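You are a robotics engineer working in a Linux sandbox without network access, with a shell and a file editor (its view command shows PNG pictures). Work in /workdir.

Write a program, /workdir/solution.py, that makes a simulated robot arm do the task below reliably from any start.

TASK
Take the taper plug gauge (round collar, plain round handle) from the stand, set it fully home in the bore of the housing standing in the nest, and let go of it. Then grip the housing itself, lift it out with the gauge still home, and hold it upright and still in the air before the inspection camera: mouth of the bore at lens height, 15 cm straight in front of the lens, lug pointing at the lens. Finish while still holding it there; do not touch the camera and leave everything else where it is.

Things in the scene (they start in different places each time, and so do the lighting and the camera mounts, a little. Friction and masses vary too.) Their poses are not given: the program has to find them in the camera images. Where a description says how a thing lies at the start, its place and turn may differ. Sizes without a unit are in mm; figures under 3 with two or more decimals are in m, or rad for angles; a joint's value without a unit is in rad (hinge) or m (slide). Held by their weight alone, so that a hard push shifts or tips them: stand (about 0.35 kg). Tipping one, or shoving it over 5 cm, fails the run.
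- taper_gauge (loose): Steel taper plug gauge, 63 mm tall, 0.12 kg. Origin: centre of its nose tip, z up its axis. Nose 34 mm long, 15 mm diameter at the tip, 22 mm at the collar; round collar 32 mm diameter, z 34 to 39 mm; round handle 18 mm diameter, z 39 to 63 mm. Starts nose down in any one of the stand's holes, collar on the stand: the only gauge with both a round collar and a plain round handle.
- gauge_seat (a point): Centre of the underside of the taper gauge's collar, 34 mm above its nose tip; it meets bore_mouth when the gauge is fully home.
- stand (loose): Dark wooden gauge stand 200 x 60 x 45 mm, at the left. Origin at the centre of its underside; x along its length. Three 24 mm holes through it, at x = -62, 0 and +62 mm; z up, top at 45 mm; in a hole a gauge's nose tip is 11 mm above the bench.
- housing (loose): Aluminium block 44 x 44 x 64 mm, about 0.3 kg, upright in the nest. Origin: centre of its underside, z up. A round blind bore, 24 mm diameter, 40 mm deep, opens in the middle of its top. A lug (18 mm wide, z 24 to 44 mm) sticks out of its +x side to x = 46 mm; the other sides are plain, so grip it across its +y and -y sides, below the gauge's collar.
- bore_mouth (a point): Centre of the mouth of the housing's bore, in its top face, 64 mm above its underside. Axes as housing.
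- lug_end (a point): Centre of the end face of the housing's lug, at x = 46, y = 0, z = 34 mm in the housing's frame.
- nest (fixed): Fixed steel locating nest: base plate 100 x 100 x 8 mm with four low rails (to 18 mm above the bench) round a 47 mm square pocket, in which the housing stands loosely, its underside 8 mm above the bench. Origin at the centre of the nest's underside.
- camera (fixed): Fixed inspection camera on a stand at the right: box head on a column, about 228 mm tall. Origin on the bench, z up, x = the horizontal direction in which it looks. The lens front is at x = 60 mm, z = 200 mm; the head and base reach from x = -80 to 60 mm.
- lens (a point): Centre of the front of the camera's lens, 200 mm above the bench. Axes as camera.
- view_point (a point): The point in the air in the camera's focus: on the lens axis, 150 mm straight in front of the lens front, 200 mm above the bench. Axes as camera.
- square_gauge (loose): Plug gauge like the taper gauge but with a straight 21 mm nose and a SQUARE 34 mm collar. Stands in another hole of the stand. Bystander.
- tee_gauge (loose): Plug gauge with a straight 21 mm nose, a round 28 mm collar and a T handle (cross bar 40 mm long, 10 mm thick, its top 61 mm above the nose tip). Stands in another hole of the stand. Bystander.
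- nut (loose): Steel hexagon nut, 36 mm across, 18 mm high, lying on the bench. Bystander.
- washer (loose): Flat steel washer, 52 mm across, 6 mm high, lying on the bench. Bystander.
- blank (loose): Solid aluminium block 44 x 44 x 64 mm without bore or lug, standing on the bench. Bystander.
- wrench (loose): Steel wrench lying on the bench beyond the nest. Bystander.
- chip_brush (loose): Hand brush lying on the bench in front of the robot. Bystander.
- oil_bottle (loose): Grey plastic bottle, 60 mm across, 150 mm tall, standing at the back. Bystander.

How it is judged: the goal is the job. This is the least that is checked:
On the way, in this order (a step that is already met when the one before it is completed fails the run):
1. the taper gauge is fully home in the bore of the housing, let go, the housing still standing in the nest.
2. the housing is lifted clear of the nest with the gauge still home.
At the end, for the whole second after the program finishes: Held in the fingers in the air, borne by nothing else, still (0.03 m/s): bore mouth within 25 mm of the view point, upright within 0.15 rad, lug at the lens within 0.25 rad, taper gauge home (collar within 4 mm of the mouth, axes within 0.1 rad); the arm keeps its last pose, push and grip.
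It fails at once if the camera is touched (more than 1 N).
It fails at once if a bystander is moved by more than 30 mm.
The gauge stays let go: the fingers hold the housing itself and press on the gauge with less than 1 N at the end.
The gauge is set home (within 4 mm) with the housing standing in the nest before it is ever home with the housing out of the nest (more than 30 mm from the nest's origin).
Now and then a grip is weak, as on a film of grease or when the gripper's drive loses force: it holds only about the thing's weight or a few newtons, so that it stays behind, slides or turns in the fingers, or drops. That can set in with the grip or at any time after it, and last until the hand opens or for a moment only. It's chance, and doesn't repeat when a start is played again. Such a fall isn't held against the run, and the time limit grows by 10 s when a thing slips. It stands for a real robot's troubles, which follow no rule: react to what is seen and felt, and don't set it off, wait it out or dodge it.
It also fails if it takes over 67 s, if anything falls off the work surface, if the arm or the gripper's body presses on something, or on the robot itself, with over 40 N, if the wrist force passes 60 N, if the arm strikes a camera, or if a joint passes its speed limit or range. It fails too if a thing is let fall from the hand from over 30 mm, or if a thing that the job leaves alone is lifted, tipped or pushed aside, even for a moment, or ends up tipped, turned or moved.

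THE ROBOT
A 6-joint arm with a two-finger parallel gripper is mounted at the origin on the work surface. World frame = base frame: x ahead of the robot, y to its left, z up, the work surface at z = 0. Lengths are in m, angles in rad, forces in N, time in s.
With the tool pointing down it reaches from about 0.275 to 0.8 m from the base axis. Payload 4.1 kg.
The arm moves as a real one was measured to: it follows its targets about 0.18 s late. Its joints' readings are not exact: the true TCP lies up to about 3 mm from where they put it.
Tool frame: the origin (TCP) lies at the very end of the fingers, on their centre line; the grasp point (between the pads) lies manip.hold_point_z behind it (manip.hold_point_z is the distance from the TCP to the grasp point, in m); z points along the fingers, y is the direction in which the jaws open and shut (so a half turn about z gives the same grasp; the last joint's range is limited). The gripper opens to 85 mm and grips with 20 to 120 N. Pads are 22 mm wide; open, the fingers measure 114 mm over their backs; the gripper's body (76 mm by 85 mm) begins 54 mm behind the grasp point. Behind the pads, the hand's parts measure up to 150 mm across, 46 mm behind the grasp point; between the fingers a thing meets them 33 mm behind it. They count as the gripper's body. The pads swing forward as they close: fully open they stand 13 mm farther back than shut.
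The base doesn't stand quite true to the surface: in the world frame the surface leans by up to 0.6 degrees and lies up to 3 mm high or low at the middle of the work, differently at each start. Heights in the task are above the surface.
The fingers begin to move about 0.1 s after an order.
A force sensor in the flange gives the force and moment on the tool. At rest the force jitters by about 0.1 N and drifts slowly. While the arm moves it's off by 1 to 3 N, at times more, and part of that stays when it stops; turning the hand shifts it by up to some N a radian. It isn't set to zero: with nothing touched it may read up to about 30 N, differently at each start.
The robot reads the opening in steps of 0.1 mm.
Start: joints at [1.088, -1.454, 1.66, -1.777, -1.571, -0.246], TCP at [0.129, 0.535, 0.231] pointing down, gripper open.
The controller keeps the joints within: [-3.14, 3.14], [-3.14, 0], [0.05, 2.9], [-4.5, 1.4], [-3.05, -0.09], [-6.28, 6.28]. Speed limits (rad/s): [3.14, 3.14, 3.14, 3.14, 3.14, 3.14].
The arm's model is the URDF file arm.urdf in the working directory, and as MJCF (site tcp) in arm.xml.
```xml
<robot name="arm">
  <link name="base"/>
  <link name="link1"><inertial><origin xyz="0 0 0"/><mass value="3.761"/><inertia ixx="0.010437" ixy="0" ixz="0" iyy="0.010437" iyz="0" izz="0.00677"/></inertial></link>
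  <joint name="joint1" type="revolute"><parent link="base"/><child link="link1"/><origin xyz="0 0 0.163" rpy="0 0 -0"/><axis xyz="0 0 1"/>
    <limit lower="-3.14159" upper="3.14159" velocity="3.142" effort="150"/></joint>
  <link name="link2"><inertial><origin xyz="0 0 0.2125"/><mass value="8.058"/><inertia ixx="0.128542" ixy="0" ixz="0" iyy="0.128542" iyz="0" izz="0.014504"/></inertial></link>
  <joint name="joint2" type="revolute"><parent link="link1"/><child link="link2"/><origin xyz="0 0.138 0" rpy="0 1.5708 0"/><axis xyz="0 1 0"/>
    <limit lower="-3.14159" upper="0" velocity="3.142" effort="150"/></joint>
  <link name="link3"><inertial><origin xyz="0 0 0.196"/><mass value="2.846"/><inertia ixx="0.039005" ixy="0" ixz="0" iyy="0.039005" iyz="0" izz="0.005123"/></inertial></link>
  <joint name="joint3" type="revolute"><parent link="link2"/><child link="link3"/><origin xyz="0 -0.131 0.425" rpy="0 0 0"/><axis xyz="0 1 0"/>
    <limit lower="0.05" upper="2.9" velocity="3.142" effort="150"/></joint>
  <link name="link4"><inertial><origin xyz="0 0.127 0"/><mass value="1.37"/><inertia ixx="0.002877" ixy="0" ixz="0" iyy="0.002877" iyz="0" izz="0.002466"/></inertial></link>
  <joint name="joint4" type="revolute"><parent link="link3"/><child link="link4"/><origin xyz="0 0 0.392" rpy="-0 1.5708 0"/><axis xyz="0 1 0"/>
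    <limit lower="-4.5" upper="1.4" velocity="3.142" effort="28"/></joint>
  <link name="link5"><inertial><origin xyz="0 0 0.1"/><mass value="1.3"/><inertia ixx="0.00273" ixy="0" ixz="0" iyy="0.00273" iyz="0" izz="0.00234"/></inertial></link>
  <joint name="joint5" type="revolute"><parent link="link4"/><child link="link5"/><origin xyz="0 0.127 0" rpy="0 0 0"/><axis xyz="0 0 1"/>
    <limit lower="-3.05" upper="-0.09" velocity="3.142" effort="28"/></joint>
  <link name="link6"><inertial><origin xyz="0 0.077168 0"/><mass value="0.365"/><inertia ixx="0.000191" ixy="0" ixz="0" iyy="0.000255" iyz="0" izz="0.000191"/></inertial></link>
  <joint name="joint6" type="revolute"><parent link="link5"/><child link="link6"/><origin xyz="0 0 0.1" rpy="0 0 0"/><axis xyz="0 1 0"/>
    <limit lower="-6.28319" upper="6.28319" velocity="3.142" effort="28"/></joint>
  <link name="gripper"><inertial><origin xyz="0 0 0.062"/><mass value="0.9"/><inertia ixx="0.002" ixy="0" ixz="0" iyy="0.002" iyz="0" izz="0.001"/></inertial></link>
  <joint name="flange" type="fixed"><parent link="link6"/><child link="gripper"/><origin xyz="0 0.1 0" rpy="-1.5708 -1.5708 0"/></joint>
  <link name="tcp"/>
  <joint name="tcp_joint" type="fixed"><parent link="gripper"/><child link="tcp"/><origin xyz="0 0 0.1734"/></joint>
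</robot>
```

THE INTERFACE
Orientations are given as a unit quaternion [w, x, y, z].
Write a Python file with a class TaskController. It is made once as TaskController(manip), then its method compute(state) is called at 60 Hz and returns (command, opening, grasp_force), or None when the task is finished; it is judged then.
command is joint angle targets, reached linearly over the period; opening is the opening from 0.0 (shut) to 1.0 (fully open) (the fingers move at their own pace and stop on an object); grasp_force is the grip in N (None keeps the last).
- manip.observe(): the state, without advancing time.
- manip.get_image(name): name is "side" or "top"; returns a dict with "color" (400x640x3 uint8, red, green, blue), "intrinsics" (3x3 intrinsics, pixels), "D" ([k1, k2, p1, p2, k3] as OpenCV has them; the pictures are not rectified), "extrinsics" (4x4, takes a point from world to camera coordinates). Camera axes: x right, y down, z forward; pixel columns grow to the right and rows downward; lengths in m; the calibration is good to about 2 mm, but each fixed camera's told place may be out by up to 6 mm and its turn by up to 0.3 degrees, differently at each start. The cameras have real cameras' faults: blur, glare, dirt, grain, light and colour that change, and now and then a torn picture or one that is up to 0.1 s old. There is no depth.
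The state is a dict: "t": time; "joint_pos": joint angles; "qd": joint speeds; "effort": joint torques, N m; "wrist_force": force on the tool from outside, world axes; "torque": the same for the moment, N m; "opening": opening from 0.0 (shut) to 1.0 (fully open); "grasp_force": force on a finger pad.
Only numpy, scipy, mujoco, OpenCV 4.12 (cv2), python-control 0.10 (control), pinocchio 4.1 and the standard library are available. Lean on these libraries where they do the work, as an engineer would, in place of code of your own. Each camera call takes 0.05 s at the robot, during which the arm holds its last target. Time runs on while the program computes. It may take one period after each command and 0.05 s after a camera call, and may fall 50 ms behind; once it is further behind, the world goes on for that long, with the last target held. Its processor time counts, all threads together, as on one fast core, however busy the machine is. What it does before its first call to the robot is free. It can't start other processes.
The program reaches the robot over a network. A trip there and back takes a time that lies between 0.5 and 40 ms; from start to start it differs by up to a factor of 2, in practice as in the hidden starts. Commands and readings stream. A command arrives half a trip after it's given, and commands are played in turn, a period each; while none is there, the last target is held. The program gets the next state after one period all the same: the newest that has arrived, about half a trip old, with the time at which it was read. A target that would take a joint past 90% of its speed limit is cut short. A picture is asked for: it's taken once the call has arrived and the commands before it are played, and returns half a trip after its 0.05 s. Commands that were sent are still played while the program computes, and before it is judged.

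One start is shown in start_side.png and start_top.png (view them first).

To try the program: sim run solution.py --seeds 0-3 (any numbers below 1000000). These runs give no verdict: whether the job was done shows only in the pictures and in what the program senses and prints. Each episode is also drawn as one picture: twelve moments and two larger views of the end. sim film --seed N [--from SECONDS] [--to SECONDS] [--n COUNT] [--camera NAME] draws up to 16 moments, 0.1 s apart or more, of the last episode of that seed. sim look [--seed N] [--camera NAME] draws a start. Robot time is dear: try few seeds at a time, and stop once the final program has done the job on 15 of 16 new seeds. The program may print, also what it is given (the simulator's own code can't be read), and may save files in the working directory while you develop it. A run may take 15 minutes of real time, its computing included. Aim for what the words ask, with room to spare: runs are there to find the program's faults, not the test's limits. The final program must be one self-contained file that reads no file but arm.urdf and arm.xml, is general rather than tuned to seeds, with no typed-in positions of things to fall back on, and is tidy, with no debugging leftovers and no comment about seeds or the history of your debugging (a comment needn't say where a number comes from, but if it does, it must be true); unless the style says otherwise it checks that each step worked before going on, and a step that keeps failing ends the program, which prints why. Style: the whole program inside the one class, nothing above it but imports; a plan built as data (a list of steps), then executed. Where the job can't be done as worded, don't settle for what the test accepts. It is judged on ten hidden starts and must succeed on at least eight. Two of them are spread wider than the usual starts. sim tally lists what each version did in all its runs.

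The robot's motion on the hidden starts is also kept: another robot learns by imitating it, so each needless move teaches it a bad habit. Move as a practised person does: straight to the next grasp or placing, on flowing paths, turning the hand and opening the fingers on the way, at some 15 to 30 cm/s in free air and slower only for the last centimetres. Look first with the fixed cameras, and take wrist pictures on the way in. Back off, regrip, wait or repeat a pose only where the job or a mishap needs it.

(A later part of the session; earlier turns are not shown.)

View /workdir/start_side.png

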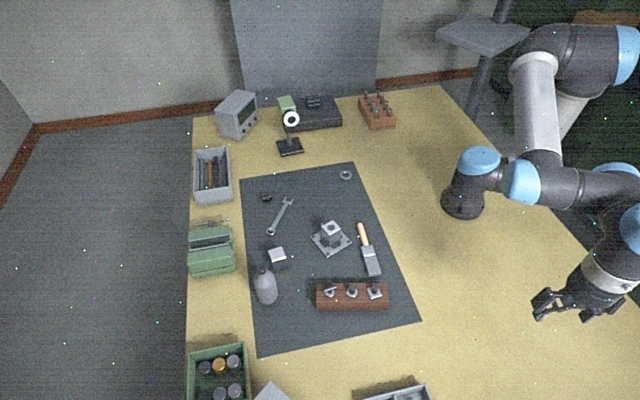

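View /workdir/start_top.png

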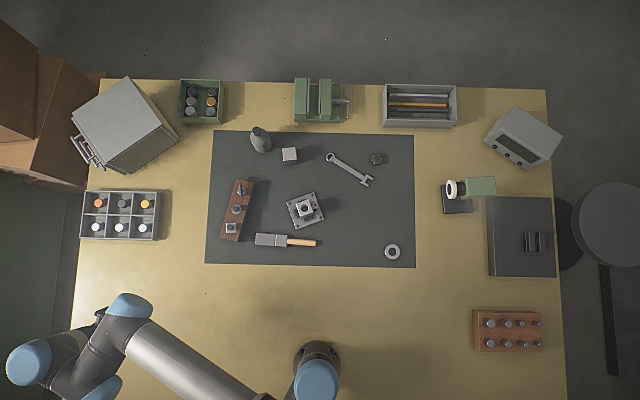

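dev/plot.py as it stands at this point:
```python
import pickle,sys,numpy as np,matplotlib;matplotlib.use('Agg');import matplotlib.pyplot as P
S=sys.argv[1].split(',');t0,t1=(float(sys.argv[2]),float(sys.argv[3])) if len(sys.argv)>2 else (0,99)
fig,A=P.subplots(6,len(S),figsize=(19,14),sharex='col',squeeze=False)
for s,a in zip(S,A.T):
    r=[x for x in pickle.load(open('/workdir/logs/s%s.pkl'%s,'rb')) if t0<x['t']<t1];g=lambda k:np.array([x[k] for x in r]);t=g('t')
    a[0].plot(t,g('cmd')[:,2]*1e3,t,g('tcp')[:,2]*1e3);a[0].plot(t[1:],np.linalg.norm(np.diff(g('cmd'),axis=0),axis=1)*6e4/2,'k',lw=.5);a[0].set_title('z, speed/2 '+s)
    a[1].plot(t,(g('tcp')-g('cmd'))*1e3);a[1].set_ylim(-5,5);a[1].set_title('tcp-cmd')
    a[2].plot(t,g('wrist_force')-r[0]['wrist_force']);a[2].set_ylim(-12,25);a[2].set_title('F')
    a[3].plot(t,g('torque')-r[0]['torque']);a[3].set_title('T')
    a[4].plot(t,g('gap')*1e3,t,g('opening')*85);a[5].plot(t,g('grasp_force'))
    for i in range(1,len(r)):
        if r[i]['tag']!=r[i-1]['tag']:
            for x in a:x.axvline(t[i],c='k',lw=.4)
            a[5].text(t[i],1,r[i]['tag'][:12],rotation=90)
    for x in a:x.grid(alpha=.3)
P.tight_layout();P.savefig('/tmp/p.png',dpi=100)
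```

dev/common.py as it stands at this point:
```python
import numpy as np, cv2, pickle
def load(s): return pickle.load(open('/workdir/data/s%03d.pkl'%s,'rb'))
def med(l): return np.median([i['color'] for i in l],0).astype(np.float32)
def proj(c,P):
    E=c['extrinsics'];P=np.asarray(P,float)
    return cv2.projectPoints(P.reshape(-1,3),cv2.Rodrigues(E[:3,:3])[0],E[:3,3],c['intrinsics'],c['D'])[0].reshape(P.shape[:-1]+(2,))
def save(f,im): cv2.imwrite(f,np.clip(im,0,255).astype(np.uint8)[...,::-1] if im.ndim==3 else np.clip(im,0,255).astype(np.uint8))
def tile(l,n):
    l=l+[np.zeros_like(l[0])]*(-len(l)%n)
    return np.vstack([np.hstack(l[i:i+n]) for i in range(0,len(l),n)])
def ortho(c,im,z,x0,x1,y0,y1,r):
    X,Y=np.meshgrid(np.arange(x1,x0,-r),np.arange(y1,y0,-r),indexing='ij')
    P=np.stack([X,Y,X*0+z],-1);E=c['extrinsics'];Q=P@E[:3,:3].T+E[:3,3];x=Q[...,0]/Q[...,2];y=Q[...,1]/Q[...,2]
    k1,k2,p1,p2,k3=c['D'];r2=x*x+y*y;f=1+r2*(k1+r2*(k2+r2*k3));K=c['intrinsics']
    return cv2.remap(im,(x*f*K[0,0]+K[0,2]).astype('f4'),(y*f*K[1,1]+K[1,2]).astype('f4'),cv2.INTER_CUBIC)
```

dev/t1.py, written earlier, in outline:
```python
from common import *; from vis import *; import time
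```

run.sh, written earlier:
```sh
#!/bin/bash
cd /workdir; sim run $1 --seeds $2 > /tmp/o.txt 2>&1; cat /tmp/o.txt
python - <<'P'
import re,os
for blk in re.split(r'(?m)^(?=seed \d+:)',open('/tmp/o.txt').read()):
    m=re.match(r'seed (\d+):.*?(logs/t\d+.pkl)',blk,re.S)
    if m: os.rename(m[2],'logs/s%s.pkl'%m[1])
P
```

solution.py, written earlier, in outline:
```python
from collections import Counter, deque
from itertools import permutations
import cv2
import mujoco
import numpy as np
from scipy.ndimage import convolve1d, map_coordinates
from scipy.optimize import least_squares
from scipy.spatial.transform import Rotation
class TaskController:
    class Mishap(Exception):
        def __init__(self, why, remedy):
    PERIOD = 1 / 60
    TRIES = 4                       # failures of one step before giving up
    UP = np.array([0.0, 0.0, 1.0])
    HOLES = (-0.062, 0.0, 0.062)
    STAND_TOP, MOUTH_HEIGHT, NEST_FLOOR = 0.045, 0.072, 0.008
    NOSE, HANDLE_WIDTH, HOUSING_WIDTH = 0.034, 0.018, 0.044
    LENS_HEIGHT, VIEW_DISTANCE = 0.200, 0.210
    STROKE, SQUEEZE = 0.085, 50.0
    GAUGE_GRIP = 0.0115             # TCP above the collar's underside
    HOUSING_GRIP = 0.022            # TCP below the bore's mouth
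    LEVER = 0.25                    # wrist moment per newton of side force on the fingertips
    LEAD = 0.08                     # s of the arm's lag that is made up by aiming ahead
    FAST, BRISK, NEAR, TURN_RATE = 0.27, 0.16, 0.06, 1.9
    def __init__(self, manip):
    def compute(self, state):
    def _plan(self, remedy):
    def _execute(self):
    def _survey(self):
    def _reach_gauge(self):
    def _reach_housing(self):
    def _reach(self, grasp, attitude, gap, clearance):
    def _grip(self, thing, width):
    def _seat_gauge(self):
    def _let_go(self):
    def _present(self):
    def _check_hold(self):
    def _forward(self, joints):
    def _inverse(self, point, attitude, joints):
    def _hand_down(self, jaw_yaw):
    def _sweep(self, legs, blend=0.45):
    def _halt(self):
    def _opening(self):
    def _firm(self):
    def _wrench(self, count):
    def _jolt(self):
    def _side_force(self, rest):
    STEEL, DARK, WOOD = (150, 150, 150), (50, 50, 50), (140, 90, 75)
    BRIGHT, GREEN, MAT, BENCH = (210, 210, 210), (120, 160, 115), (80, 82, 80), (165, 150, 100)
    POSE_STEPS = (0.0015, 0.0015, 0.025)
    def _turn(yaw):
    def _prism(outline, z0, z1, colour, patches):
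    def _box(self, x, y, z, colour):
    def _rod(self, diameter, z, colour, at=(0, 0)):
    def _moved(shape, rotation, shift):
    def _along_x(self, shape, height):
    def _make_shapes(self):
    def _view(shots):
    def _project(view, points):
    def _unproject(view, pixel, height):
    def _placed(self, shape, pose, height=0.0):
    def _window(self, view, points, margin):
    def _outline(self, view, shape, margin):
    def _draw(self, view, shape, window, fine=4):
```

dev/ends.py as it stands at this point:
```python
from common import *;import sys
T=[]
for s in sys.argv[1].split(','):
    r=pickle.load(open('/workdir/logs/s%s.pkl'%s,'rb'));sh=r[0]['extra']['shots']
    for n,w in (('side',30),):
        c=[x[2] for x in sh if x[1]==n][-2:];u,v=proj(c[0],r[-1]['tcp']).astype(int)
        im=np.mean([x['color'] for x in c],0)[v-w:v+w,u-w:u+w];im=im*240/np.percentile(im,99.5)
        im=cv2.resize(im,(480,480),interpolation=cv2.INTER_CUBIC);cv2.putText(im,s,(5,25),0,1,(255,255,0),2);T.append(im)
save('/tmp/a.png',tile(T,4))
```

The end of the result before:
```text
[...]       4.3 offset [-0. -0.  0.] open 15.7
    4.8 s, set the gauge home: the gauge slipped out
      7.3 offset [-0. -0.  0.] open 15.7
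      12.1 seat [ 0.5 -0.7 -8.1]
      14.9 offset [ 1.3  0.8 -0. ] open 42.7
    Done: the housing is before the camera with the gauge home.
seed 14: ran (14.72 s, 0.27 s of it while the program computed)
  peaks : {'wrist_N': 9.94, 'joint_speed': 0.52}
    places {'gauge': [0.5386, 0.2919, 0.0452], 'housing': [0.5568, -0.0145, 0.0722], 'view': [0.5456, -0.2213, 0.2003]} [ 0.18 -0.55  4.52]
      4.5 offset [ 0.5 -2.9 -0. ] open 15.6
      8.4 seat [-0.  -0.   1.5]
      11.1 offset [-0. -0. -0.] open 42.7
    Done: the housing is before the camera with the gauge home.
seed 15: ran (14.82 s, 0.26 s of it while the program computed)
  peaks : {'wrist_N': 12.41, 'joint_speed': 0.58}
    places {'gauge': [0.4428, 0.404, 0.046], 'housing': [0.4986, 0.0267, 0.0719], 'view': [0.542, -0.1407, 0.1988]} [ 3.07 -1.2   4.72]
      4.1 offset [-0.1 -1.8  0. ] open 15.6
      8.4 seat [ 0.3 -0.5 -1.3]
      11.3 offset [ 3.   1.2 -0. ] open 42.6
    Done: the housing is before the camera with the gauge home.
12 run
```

```bash
cd /workdir; python dev/plot.py 13 3.5 13; sim tally | tail -2; cd dev; python ends.py 4,5,6,7,8,9,10,11,12,13,14,15
```

View /tmp/p.png

View /tmp/a.png

```text
version 5, dev/e.py: 12 runs, on seeds 4-15; peak wrist force 14 N, highest fall 0 mm, largest shift of a thing to be left alone 2 mm
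The program as it stands hasn't run.
```

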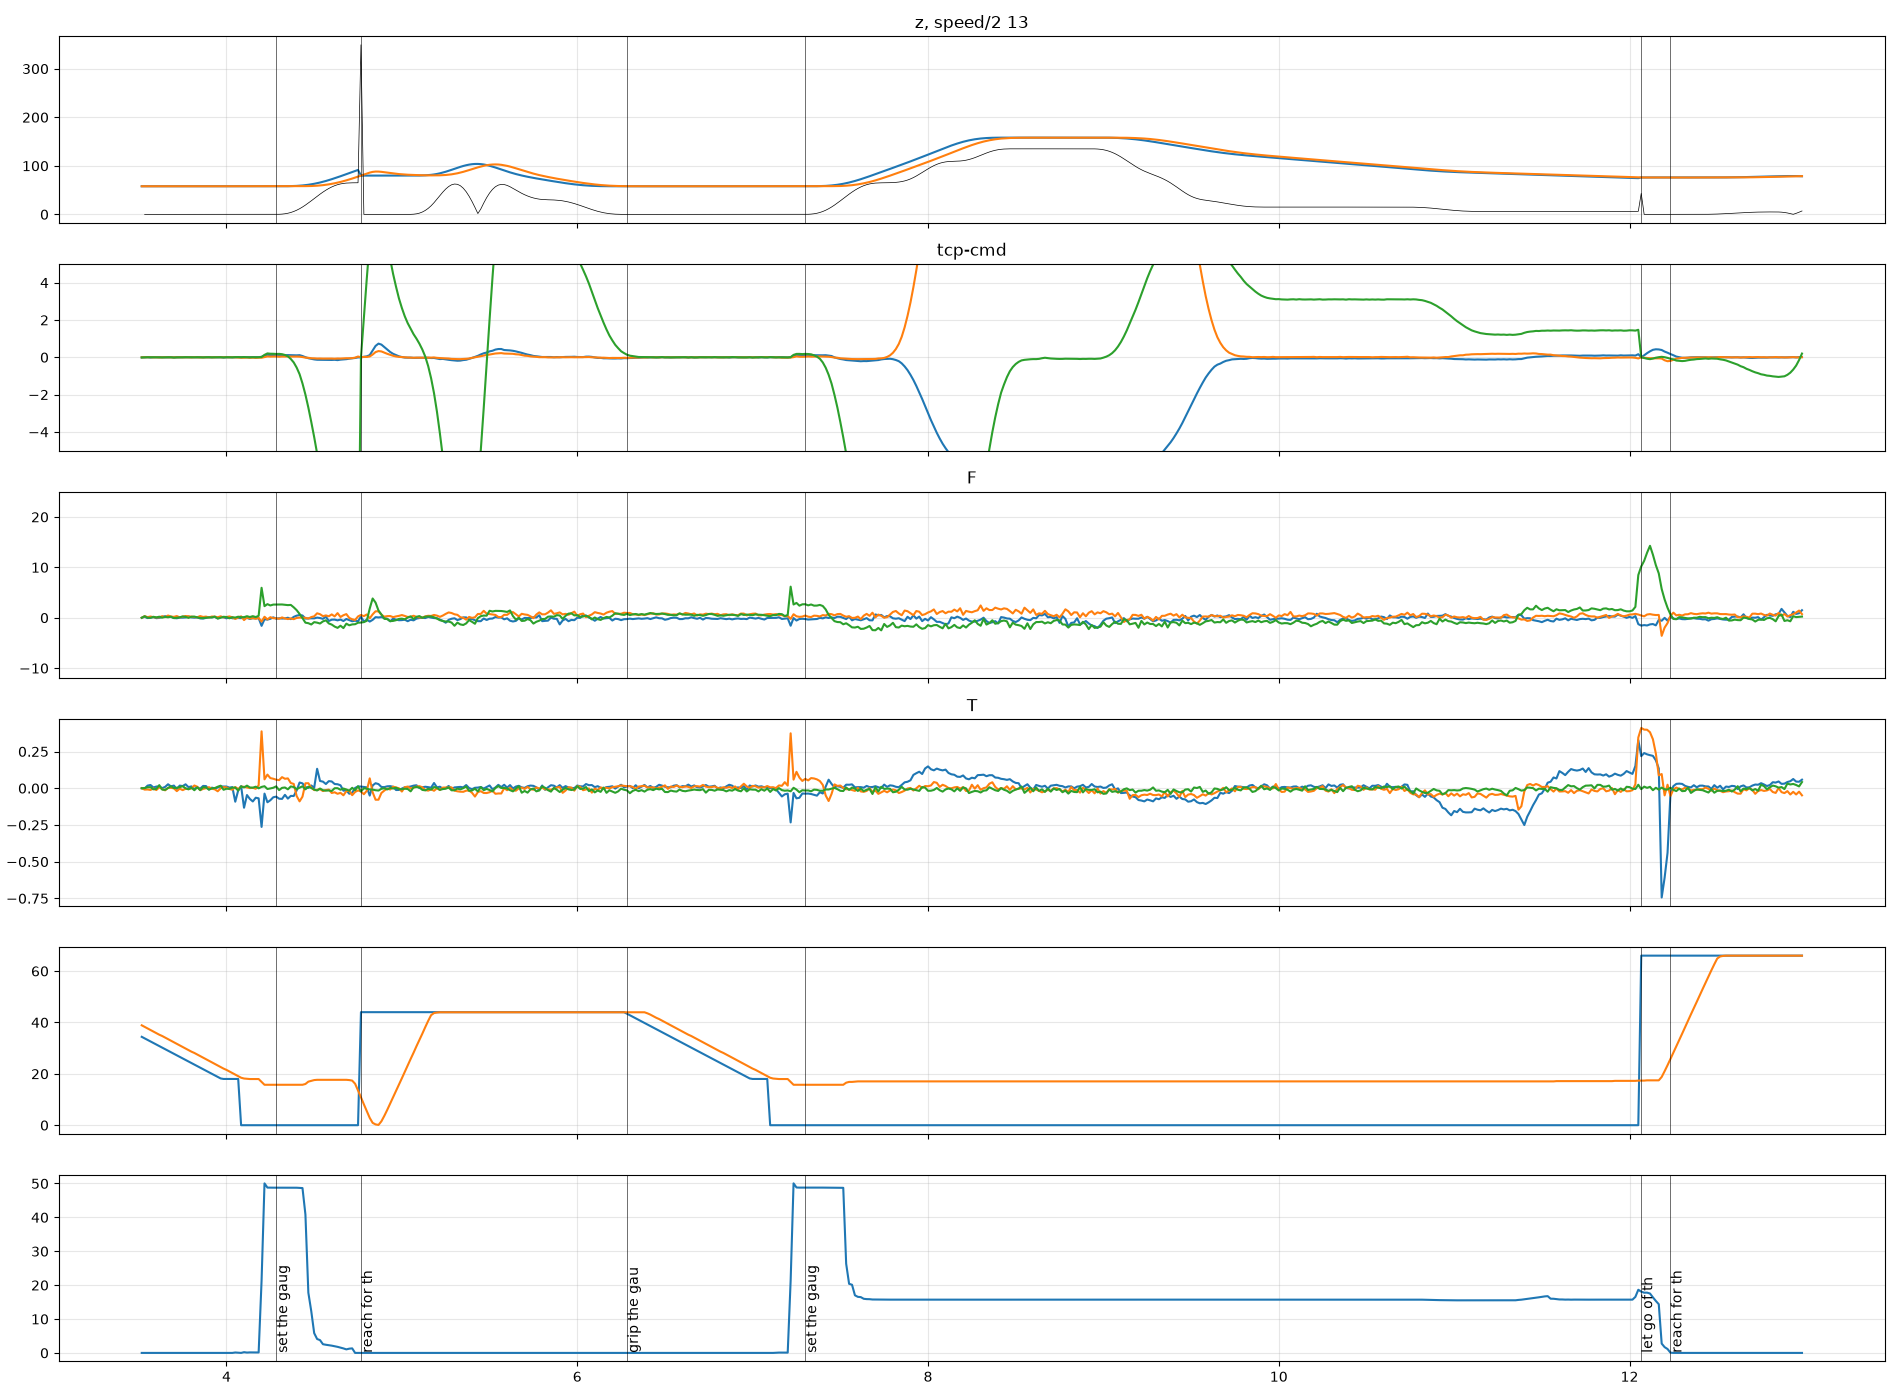

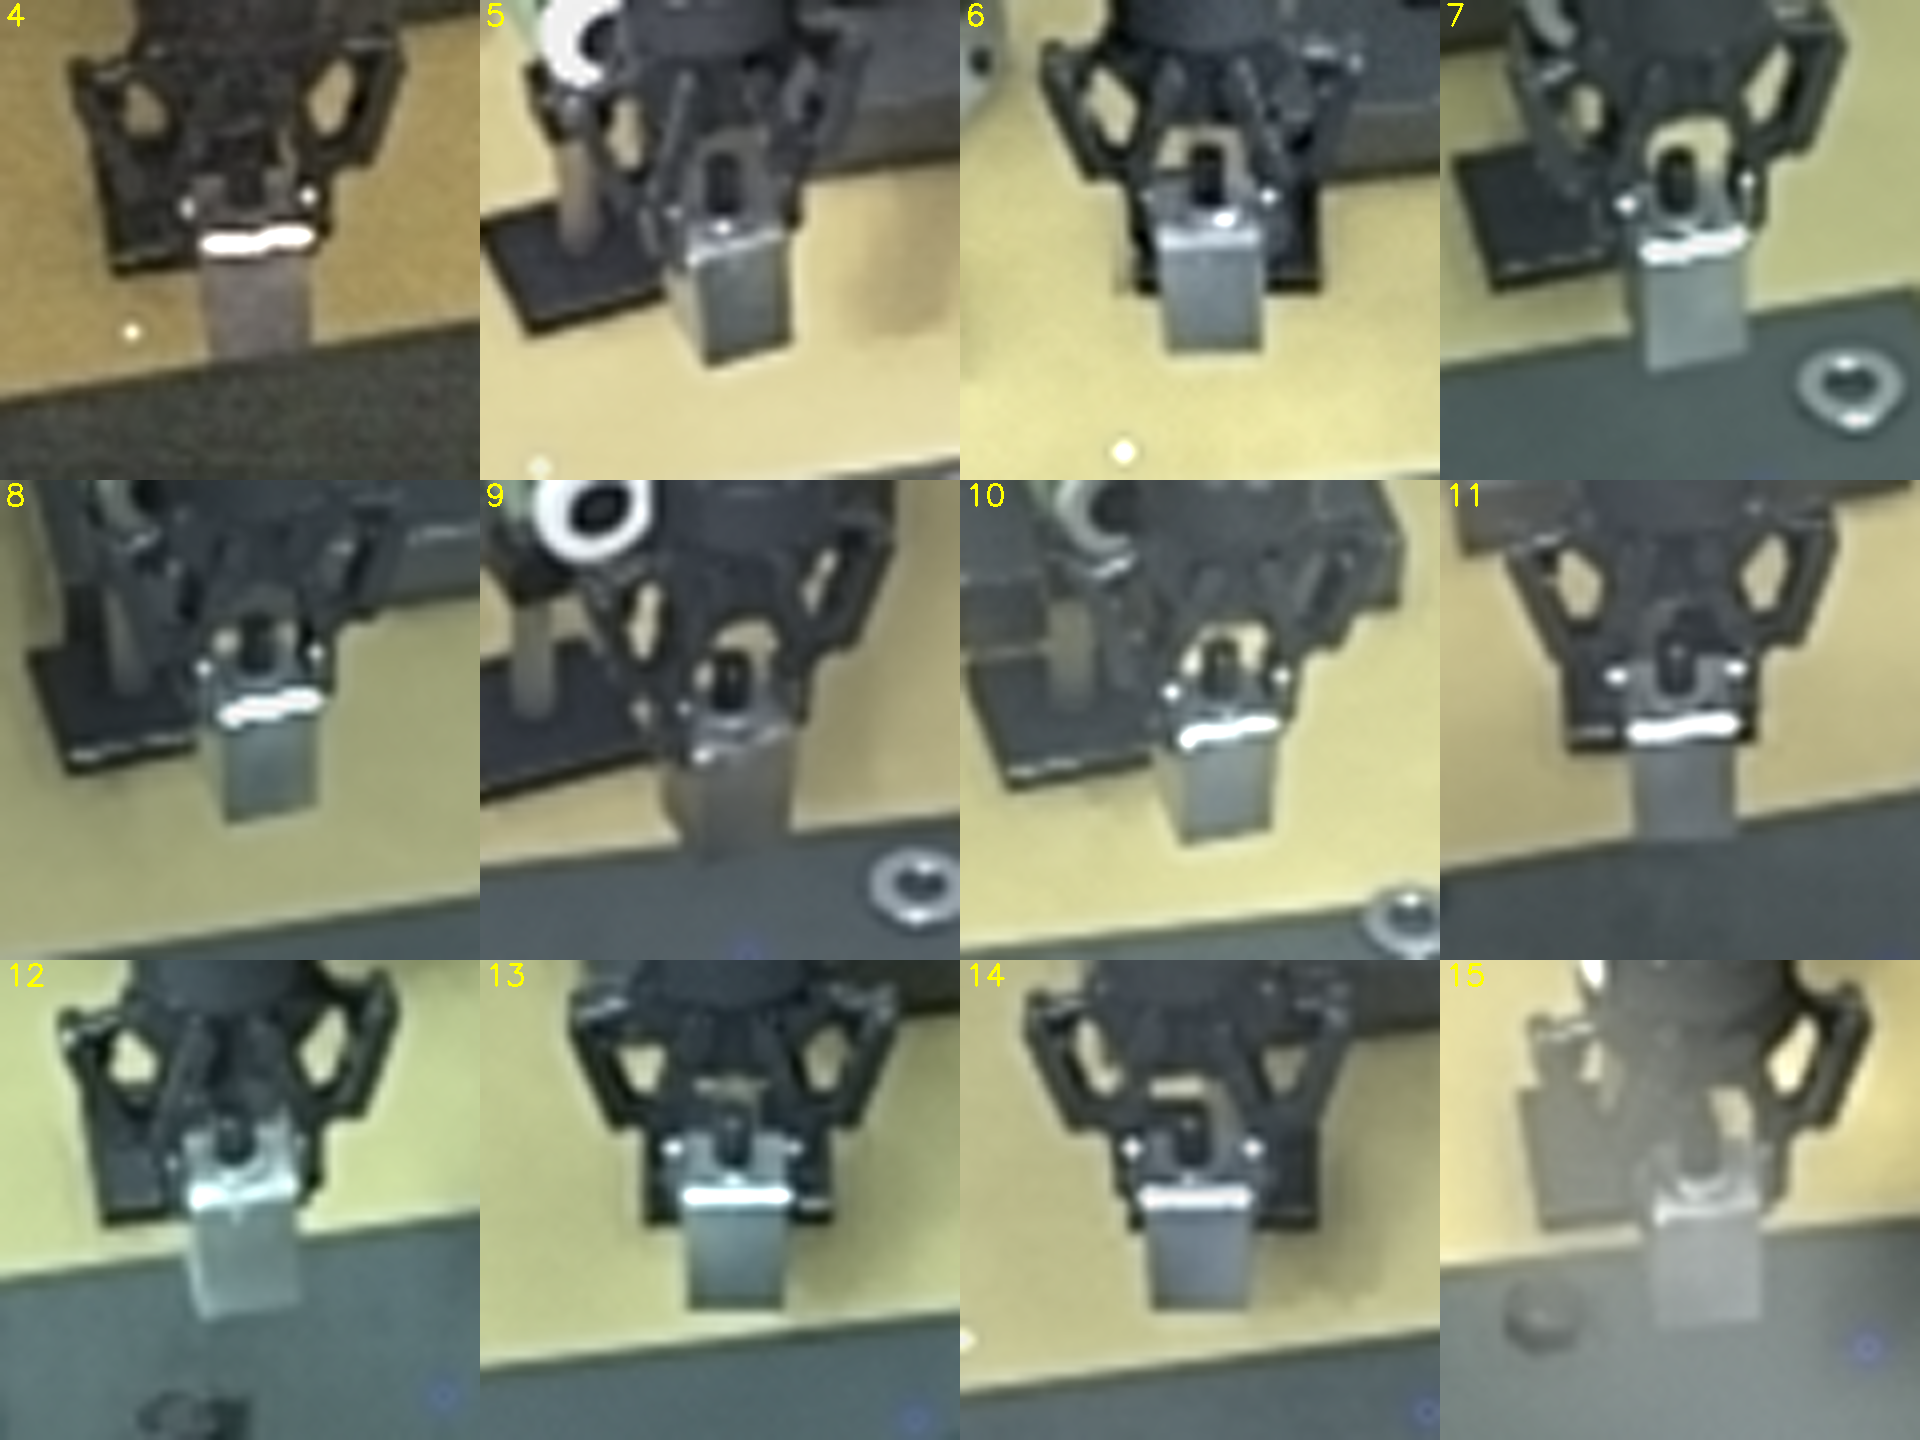

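```bash
cd /workdir; cat > dev/drop0.py <<'E'

_B2 = TaskController
class TaskController(_B2):
    t0=None;td=None
    def compute(s,state):
        out=super().compute(state)
        if not hasattr(s,'pick') and hasattr(s,'places'):
            r=np.random.default_rng(int(abs(s.places['gauge'][0])*1e3));s.pick=('set',r.uniform(.9,1.9)) if WHAT=='g' else ('bring',r.uniform(.7,1.6));print(s.pick)
        if out and hasattr(s,'pick') and s.step.startswith(s.pick[0]):
            s.t0=s.t0 or state['t']
            if 0<state['t']-s.t0-s.pick[1]<.2:
                if not s.td: s.td=1;print('drop at',s.tcp)
                out=(out[0],(.021 if WHAT=='g' else .047)/.085,out[2])
        return out
    def _execute(s):
        p,R=s.point.copy(),s.attitude
        yield from super()._execute()
        s.step='away'
        for _ in s._sweep([(np.r_[s.point[:2],.22],s.attitude,.2),(p,R,.3)]): yield
        for i in range(20): yield
        s._look(3)
E
for w in g h; do (cat solution.py dev/tail.py; echo "WHAT='$w'"; cat dev/drop0.py) > dev/e.py; dev/run.sh dev/e.py $([ $w = g ] && echo 20-23 || echo 24-27) | grep -v -e drawn -e logs/ -e printed -e offset| sed 's/(forces.*limit)//'; done
cd dev; cat > drops.py <<'E'
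from common import *;import sys
T=[]
for s in sys.argv[1].split(','):
    r=pickle.load(open('/workdir/logs/s%s.pkl'%s,'rb'));sh=r[0]['extra']['shots']
    for n,w in (('top',np.s_[130:270,210:460]),('side',np.s_[150:290,200:450])):
        im=np.mean([x[2]['color'] for x in sh if x[1]==n][-3:],0)[w];im=im*240/np.percentile(im,99.5)
        im=cv2.resize(im,None,fx=2,fy=2,interpolation=cv2.INTER_CUBIC);cv2.putText(im,s,(5,25),0,1,(255,255,0),2);T.append(im)
save('/tmp/a.png',tile(T,4))
E
python drops.py 20,21,22,23,24,25,26,27
```

View /tmp/a.png

```text
seed 20: ran (22.66 s, 0.17 s of it while the program computed)
  peaks : {'wrist_N': 12.15, 'joint_speed': 0.6}
    ('set', 1.063225503331329)
    places {'gauge': [0.5191, 0.2748, 0.0438], 'housing': [0.5036, 0.0371, 0.0715], 'view': [0.5191, -0.2722, 0.2011]} [ 0.01 -1.6   4.93]
    5.0 s, set the gauge home: the gauge slipped out
      11.2 seat [ 0. -0.  1.]
    Done: the housing is before the camera with the gauge home.
seed 21: ran (11.47 s, 0.23 s of it while the program computed)
  peaks : {'wrist_N': 5.06, 'joint_speed': 0.22}
    ('set', 1.6094771579460256)
    places {'gauge': [0.5538, 0.3562, 0.0467], 'housing': [0.5121, -0.0432, 0.0725], 'view': [0.4963, -0.1628, 0.1995]} [ 2.94 -1.92  4.7 ]
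    drop at [0.53254334 0.14879972 0.15799766]
    6.5 s, set the gauge home: the gauge slipped out
    Giving up: could not set the gauge home.
seed 22: ran (10.98 s, 0.18 s of it while the program computed)
  peaks : {'wrist_N': 2.52, 'joint_speed': 0.2}
    ('set', 1.1157537975359366)
    places {'gauge': [0.5557, 0.2748, 0.0447], 'housing': [0.568, 0.1478, 0.0717], 'view': [0.5006, -0.2749, 0.1998]} [ 0.04 -1.03  4.85]
    drop at [0.56213461 0.21455837 0.15672777]
    6.0 s, set the gauge home: the gauge slipped out
    Giving up: could not set the gauge home.
seed 23: ran (12.2 s, 0.25 s of it while the program computed)
  peaks : {'wrist_N': 2.95, 'joint_speed': 0.2}
    ('set', 1.8188832651953968)
    places {'gauge': [0.62, 0.2782, 0.0448], 'housing': [0.5858, 0.1277, 0.0719], 'view': [0.4997, -0.2409, 0.2003]} [ 2.95 -1.68  4.8 ]
    drop at [0.58625915 0.13054642 0.1241059 ]
    7.0 s, set the gauge home: the gauge slipped out
    Giving up: could not set the gauge home.
4 run
seed 24: ran (19.07 s, 0.19 s of it while the program computed)
  peaks : {'wrist_N': 11.31, 'joint_speed': 0.56}
    ('bring', 1.483911659554547)
    places {'gauge': [0.4599, 0.3115, 0.0467], 'housing': [0.5412, -0.0166, 0.0727], 'view': [0.5707, -0.2075, 0.1995]} [ 0.   -0.93  4.72]
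      8.4 seat [ 0.2 -0.9 -1. ]
    drop at [ 0.56560264 -0.16207827  0.16553891]
    13.4 s, check the hold: the grip is weak
    Giving up: could not check the hold.
seed 25: ran (18.25 s, 0.22 s of it while the program computed)
  peaks : {'wrist_N': 12.38, 'joint_speed': 0.36}
    ('bring', 1.4429161357375095)
    places {'gauge': [0.6011, 0.3035, 0.0428], 'housing': [0.4584, 0.1201, 0.0709], 'view': [0.5724, -0.2688, 0.2024]} [-0.04 -0.45  4.72]
      8.3 seat [ 0.1 -0.2  1.2]
    drop at [ 0.50012903 -0.02086744  0.14508518]
    12.8 s, bring the housing before the camera: the housing slipped out
    Giving up: could not bring the housing before the camera.
seed 26: ran (18.17 s, 0.21 s of it while the program computed)
  peaks : {'wrist_N': 12.21, 'joint_speed': 0.56}
    ('bring', 1.3326118239411135)
    places {'gauge': [0.5901, 0.2726, 0.0443], 'housing': [0.4758, 0.1265, 0.0714], 'view': [0.5849, -0.2722, 0.1996]} [ 0.11 -0.81  4.63]
      8.2 seat [ 0.  -0.   1.2]
    drop at [0.50948866 0.00896769 0.14123971]
    12.8 s, bring the housing before the camera: the housing slipped out
    Giving up: could not bring the housing before the camera.
seed 27: ran (18.2 s, 0.2 s of it while the program computed)
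  peaks : {'wrist_N': 12.66, 'joint_speed': 0.58}
    ('bring', 0.7119387830480014)
    places {'gauge': [0.4883, 0.3312, 0.0453], 'housing': [0.5028, -0.0371, 0.072], 'view': [0.5191, -0.2333, 0.1997]} [ 3.05 -1.13  4.95]
      8.7 seat [ 0.  -0.  -1.5]
    drop at [ 0.50475057 -0.04221772  0.09720222]
    12.7 s, bring the housing before the camera: the housing slipped out
    Giving up: could not bring the housing before the camera.
4 run
```

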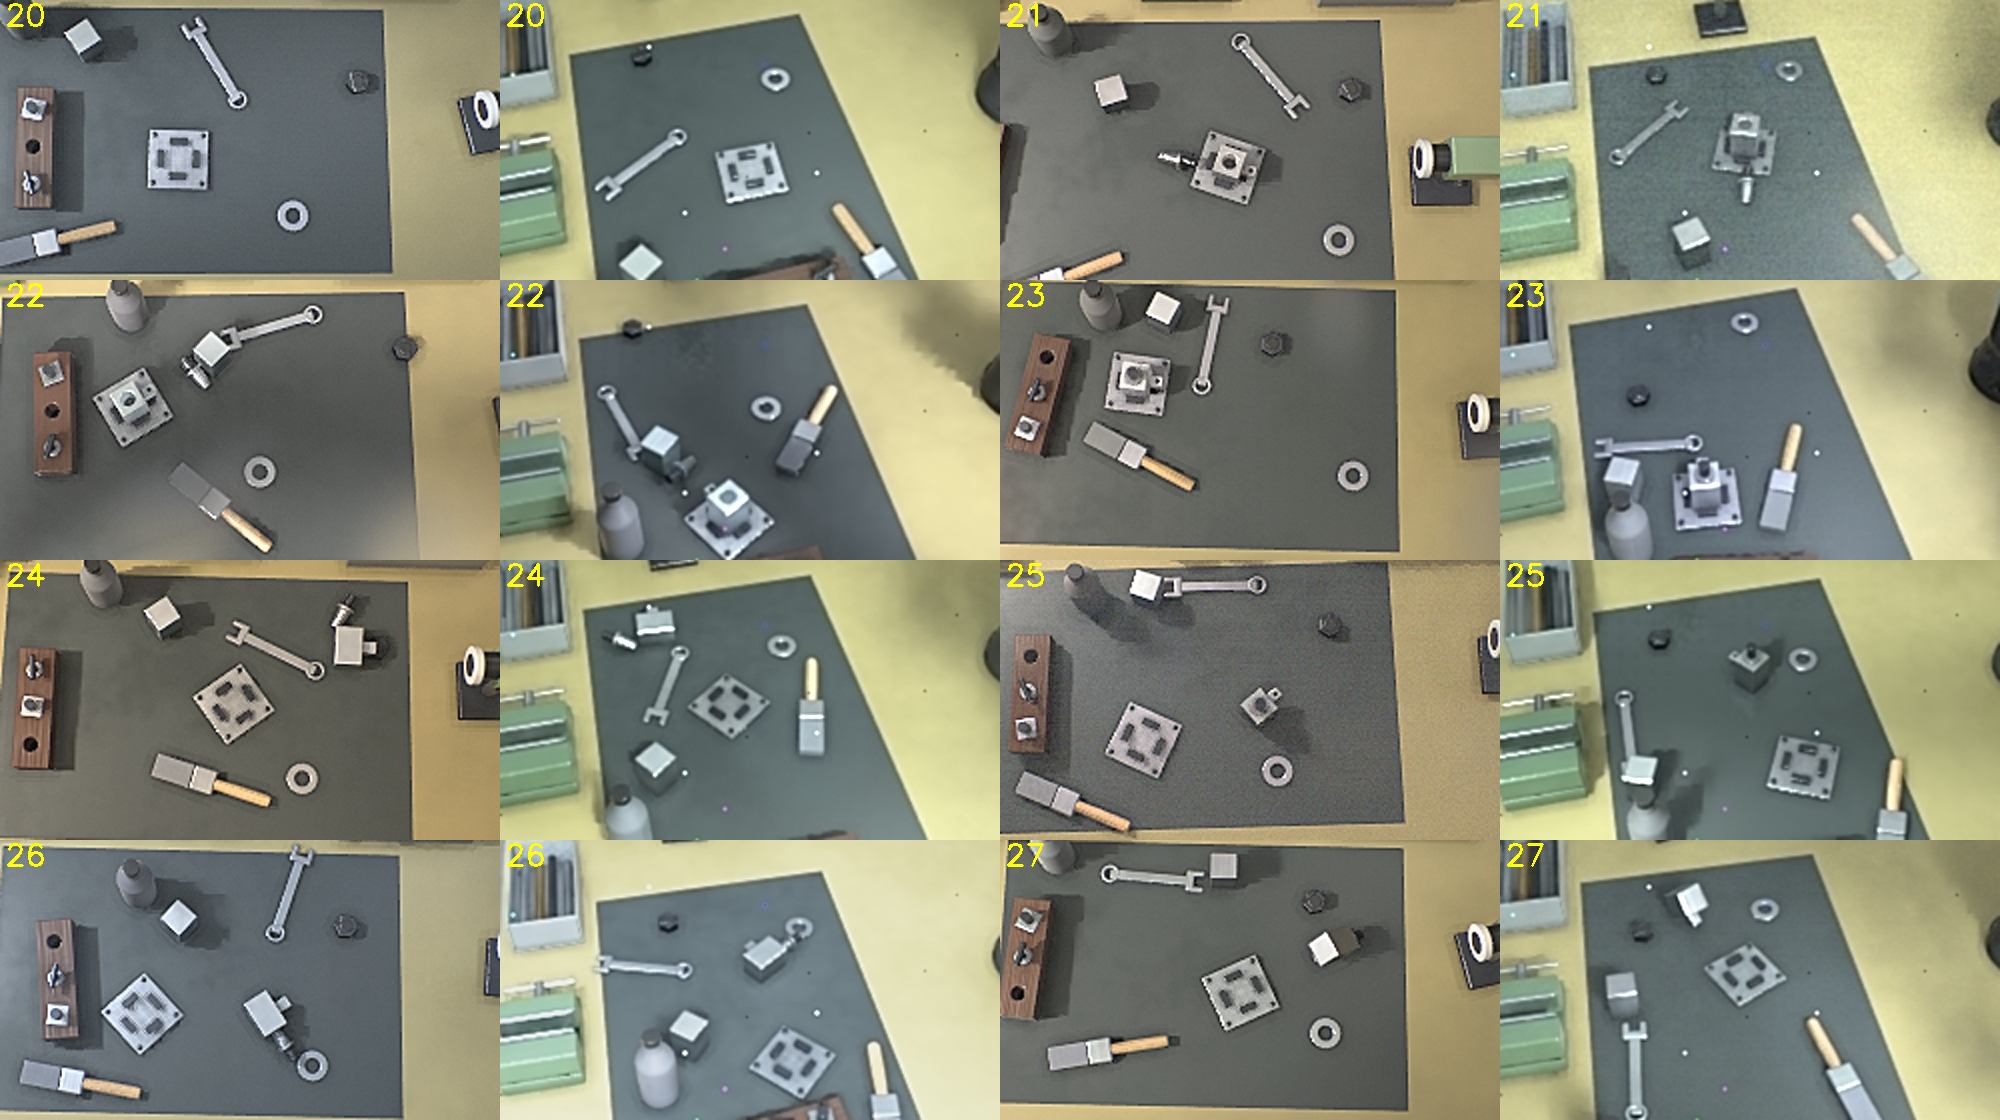

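```bash
cd /workdir/dev; cat > t5.py <<'E'
import sys;sys.path.insert(0,'/workdir')
from common import *;from solution import *
from t1 import ov
V=TaskController.__new__(TaskController);V.shapes=V._make_shapes();S=V.shapes
def L(s):
    r=pickle.load(open('/workdir/logs/s%s.pkl'%s,'rb'));e=r[0]['extra'];g=lambda n:[x[2] for x in e['shots'] if x[1]==n]
    return r,e,{n:V._view(g(n)[:3]) for n in('top','side')},{n:V._view(g(n)[-2:]) for n in('top','side')}
if __name__=='__main__':
  full=S['housing'][:3]+V._placed(S['taper'],(0,0,0),.072)
  T=[]
  for s in range(16):
    r,e,old,new=L(s);v=new['side'];yaw=e['yaws']['view']
    c=e['seen']['camera']['side'];vp=np.r_[c[:2],.2]+.21*V._turn(yaw-np.pi)[:,0]
    def b(p):
        sh=V._moved(full,np.eye(3),[0,0,-.06]);R=V._turn(yaw)@cv2.Rodrigues(np.array([0,p[2],0]))[0]
        return V._moved(sh,R,vp+[0,0,p[1]-.012]+V._turn(yaw)[:,1]*p[0])
    p=V._fit(v,b,(0,0,0),(.0015,.002,.05),8)
    print(s,(p*[1e3,1e3,1]).round(2));T.append(ov(v,b(p),5,24))
  for s in (21,22,24,26):
    r,e,old,new=L(s)
    ly=V._moved([V._rod(18,(5,29),V.DARK),V._rod(32,(0,5),V.STEEL),V._rod(21,(-12,0),V.STEEL),V._rod(18,(-23,-12),V.STEEL),V._rod(16,(-34,-23),V.STEEL)],cv2.Rodrigues(np.array([0,1.326,0]))[0],[0,0,.0155])
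    ch={}
    for n in new:
        gain=cv2.GaussianBlur(new[n]['image'],(0,0),25)/cv2.GaussianBlur(old[n]['image'],(0,0),25)
        ch[n]=dict(new[n],image=(new[n]['image']-gain*old[n]['image']+V.MAT).astype('f4'))
    top=ch['top'];win=V._window(top,[(x,y,0) for x in(.3,.8) for y in(-.35,.5)],0)
    sc,p=V._match(top,ly,(.55,0),np.arange(24)*np.pi/12,win,[(1,1,1)],V.MAT,.015)
    print(s,sc,p)
    for n in ch:
        q=V._fit(ch[n],lambda p:V._placed(ly,p),p+(e['seen']['nest'][n]-e['seen']['nest']['top'])*[1,1,0],(.0015,.0015,.06),6);print('  ',q-(e['seen']['nest'][n]-e['seen']['nest']['top'])*[1,1,0])
        T.append(ov(ch[n],V._placed(ly,q),5,24))
  save('/tmp/a.png',tile(T,8))
E
python t5.py
```

View /tmp/a.png

```text
0 [-0.64 -2.3  -0.09]
1 [-0.8  -4.7  -0.06]
2 [-0.04  1.14 -0.06]
3 [-0.34 -2.26 -0.06]
4 [-3.7 -4.4 -0.1]
5 [-2.42 -2.64 -0.14]
6 [ 2.73 -0.37 -0.09]
7 [ 0.04 -3.09 -0.  ]
8 [-2.48 -5.37 -0.14]
9 [0.48 2.73 0.04]
10 [-1.91 -4.02 -0.11]
11 [ 0.98 -5.57 -0.13]
12 [-2.29 -4.79 -0.06]
13 [ 0.76 -6.06 -0.1 ]
14 [ 1.46 -4.88 -0.1 ]
15 [-0.08  0.37 -0.03]
21 0.4301420748233795 [0.56211828 0.35011227 1.57079633]
   [0.5629798  0.35180666 1.63718385]
   [0.55820314 0.35078287 1.52589675]
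22 0.5497775077819824 [0.62965514 0.03974114 0.52359878]
   [0.63124833 0.04151324 0.62060129]
   [0.63048973 0.03706141 0.70001902]
24 0.5777101516723633 [ 0.62395939 -0.18886934  1.57079633]
   [ 0.6250336  -0.19086317  1.53766007]
   [ 0.62490721 -0.19055586  1.54102826]
26 0.5822225213050842 [ 0.49295096 -0.06521473  0.26179939]
   [ 0.49091215 -0.06368819  0.32947651]
   [ 0.4958087  -0.06127615  0.30711345]
```

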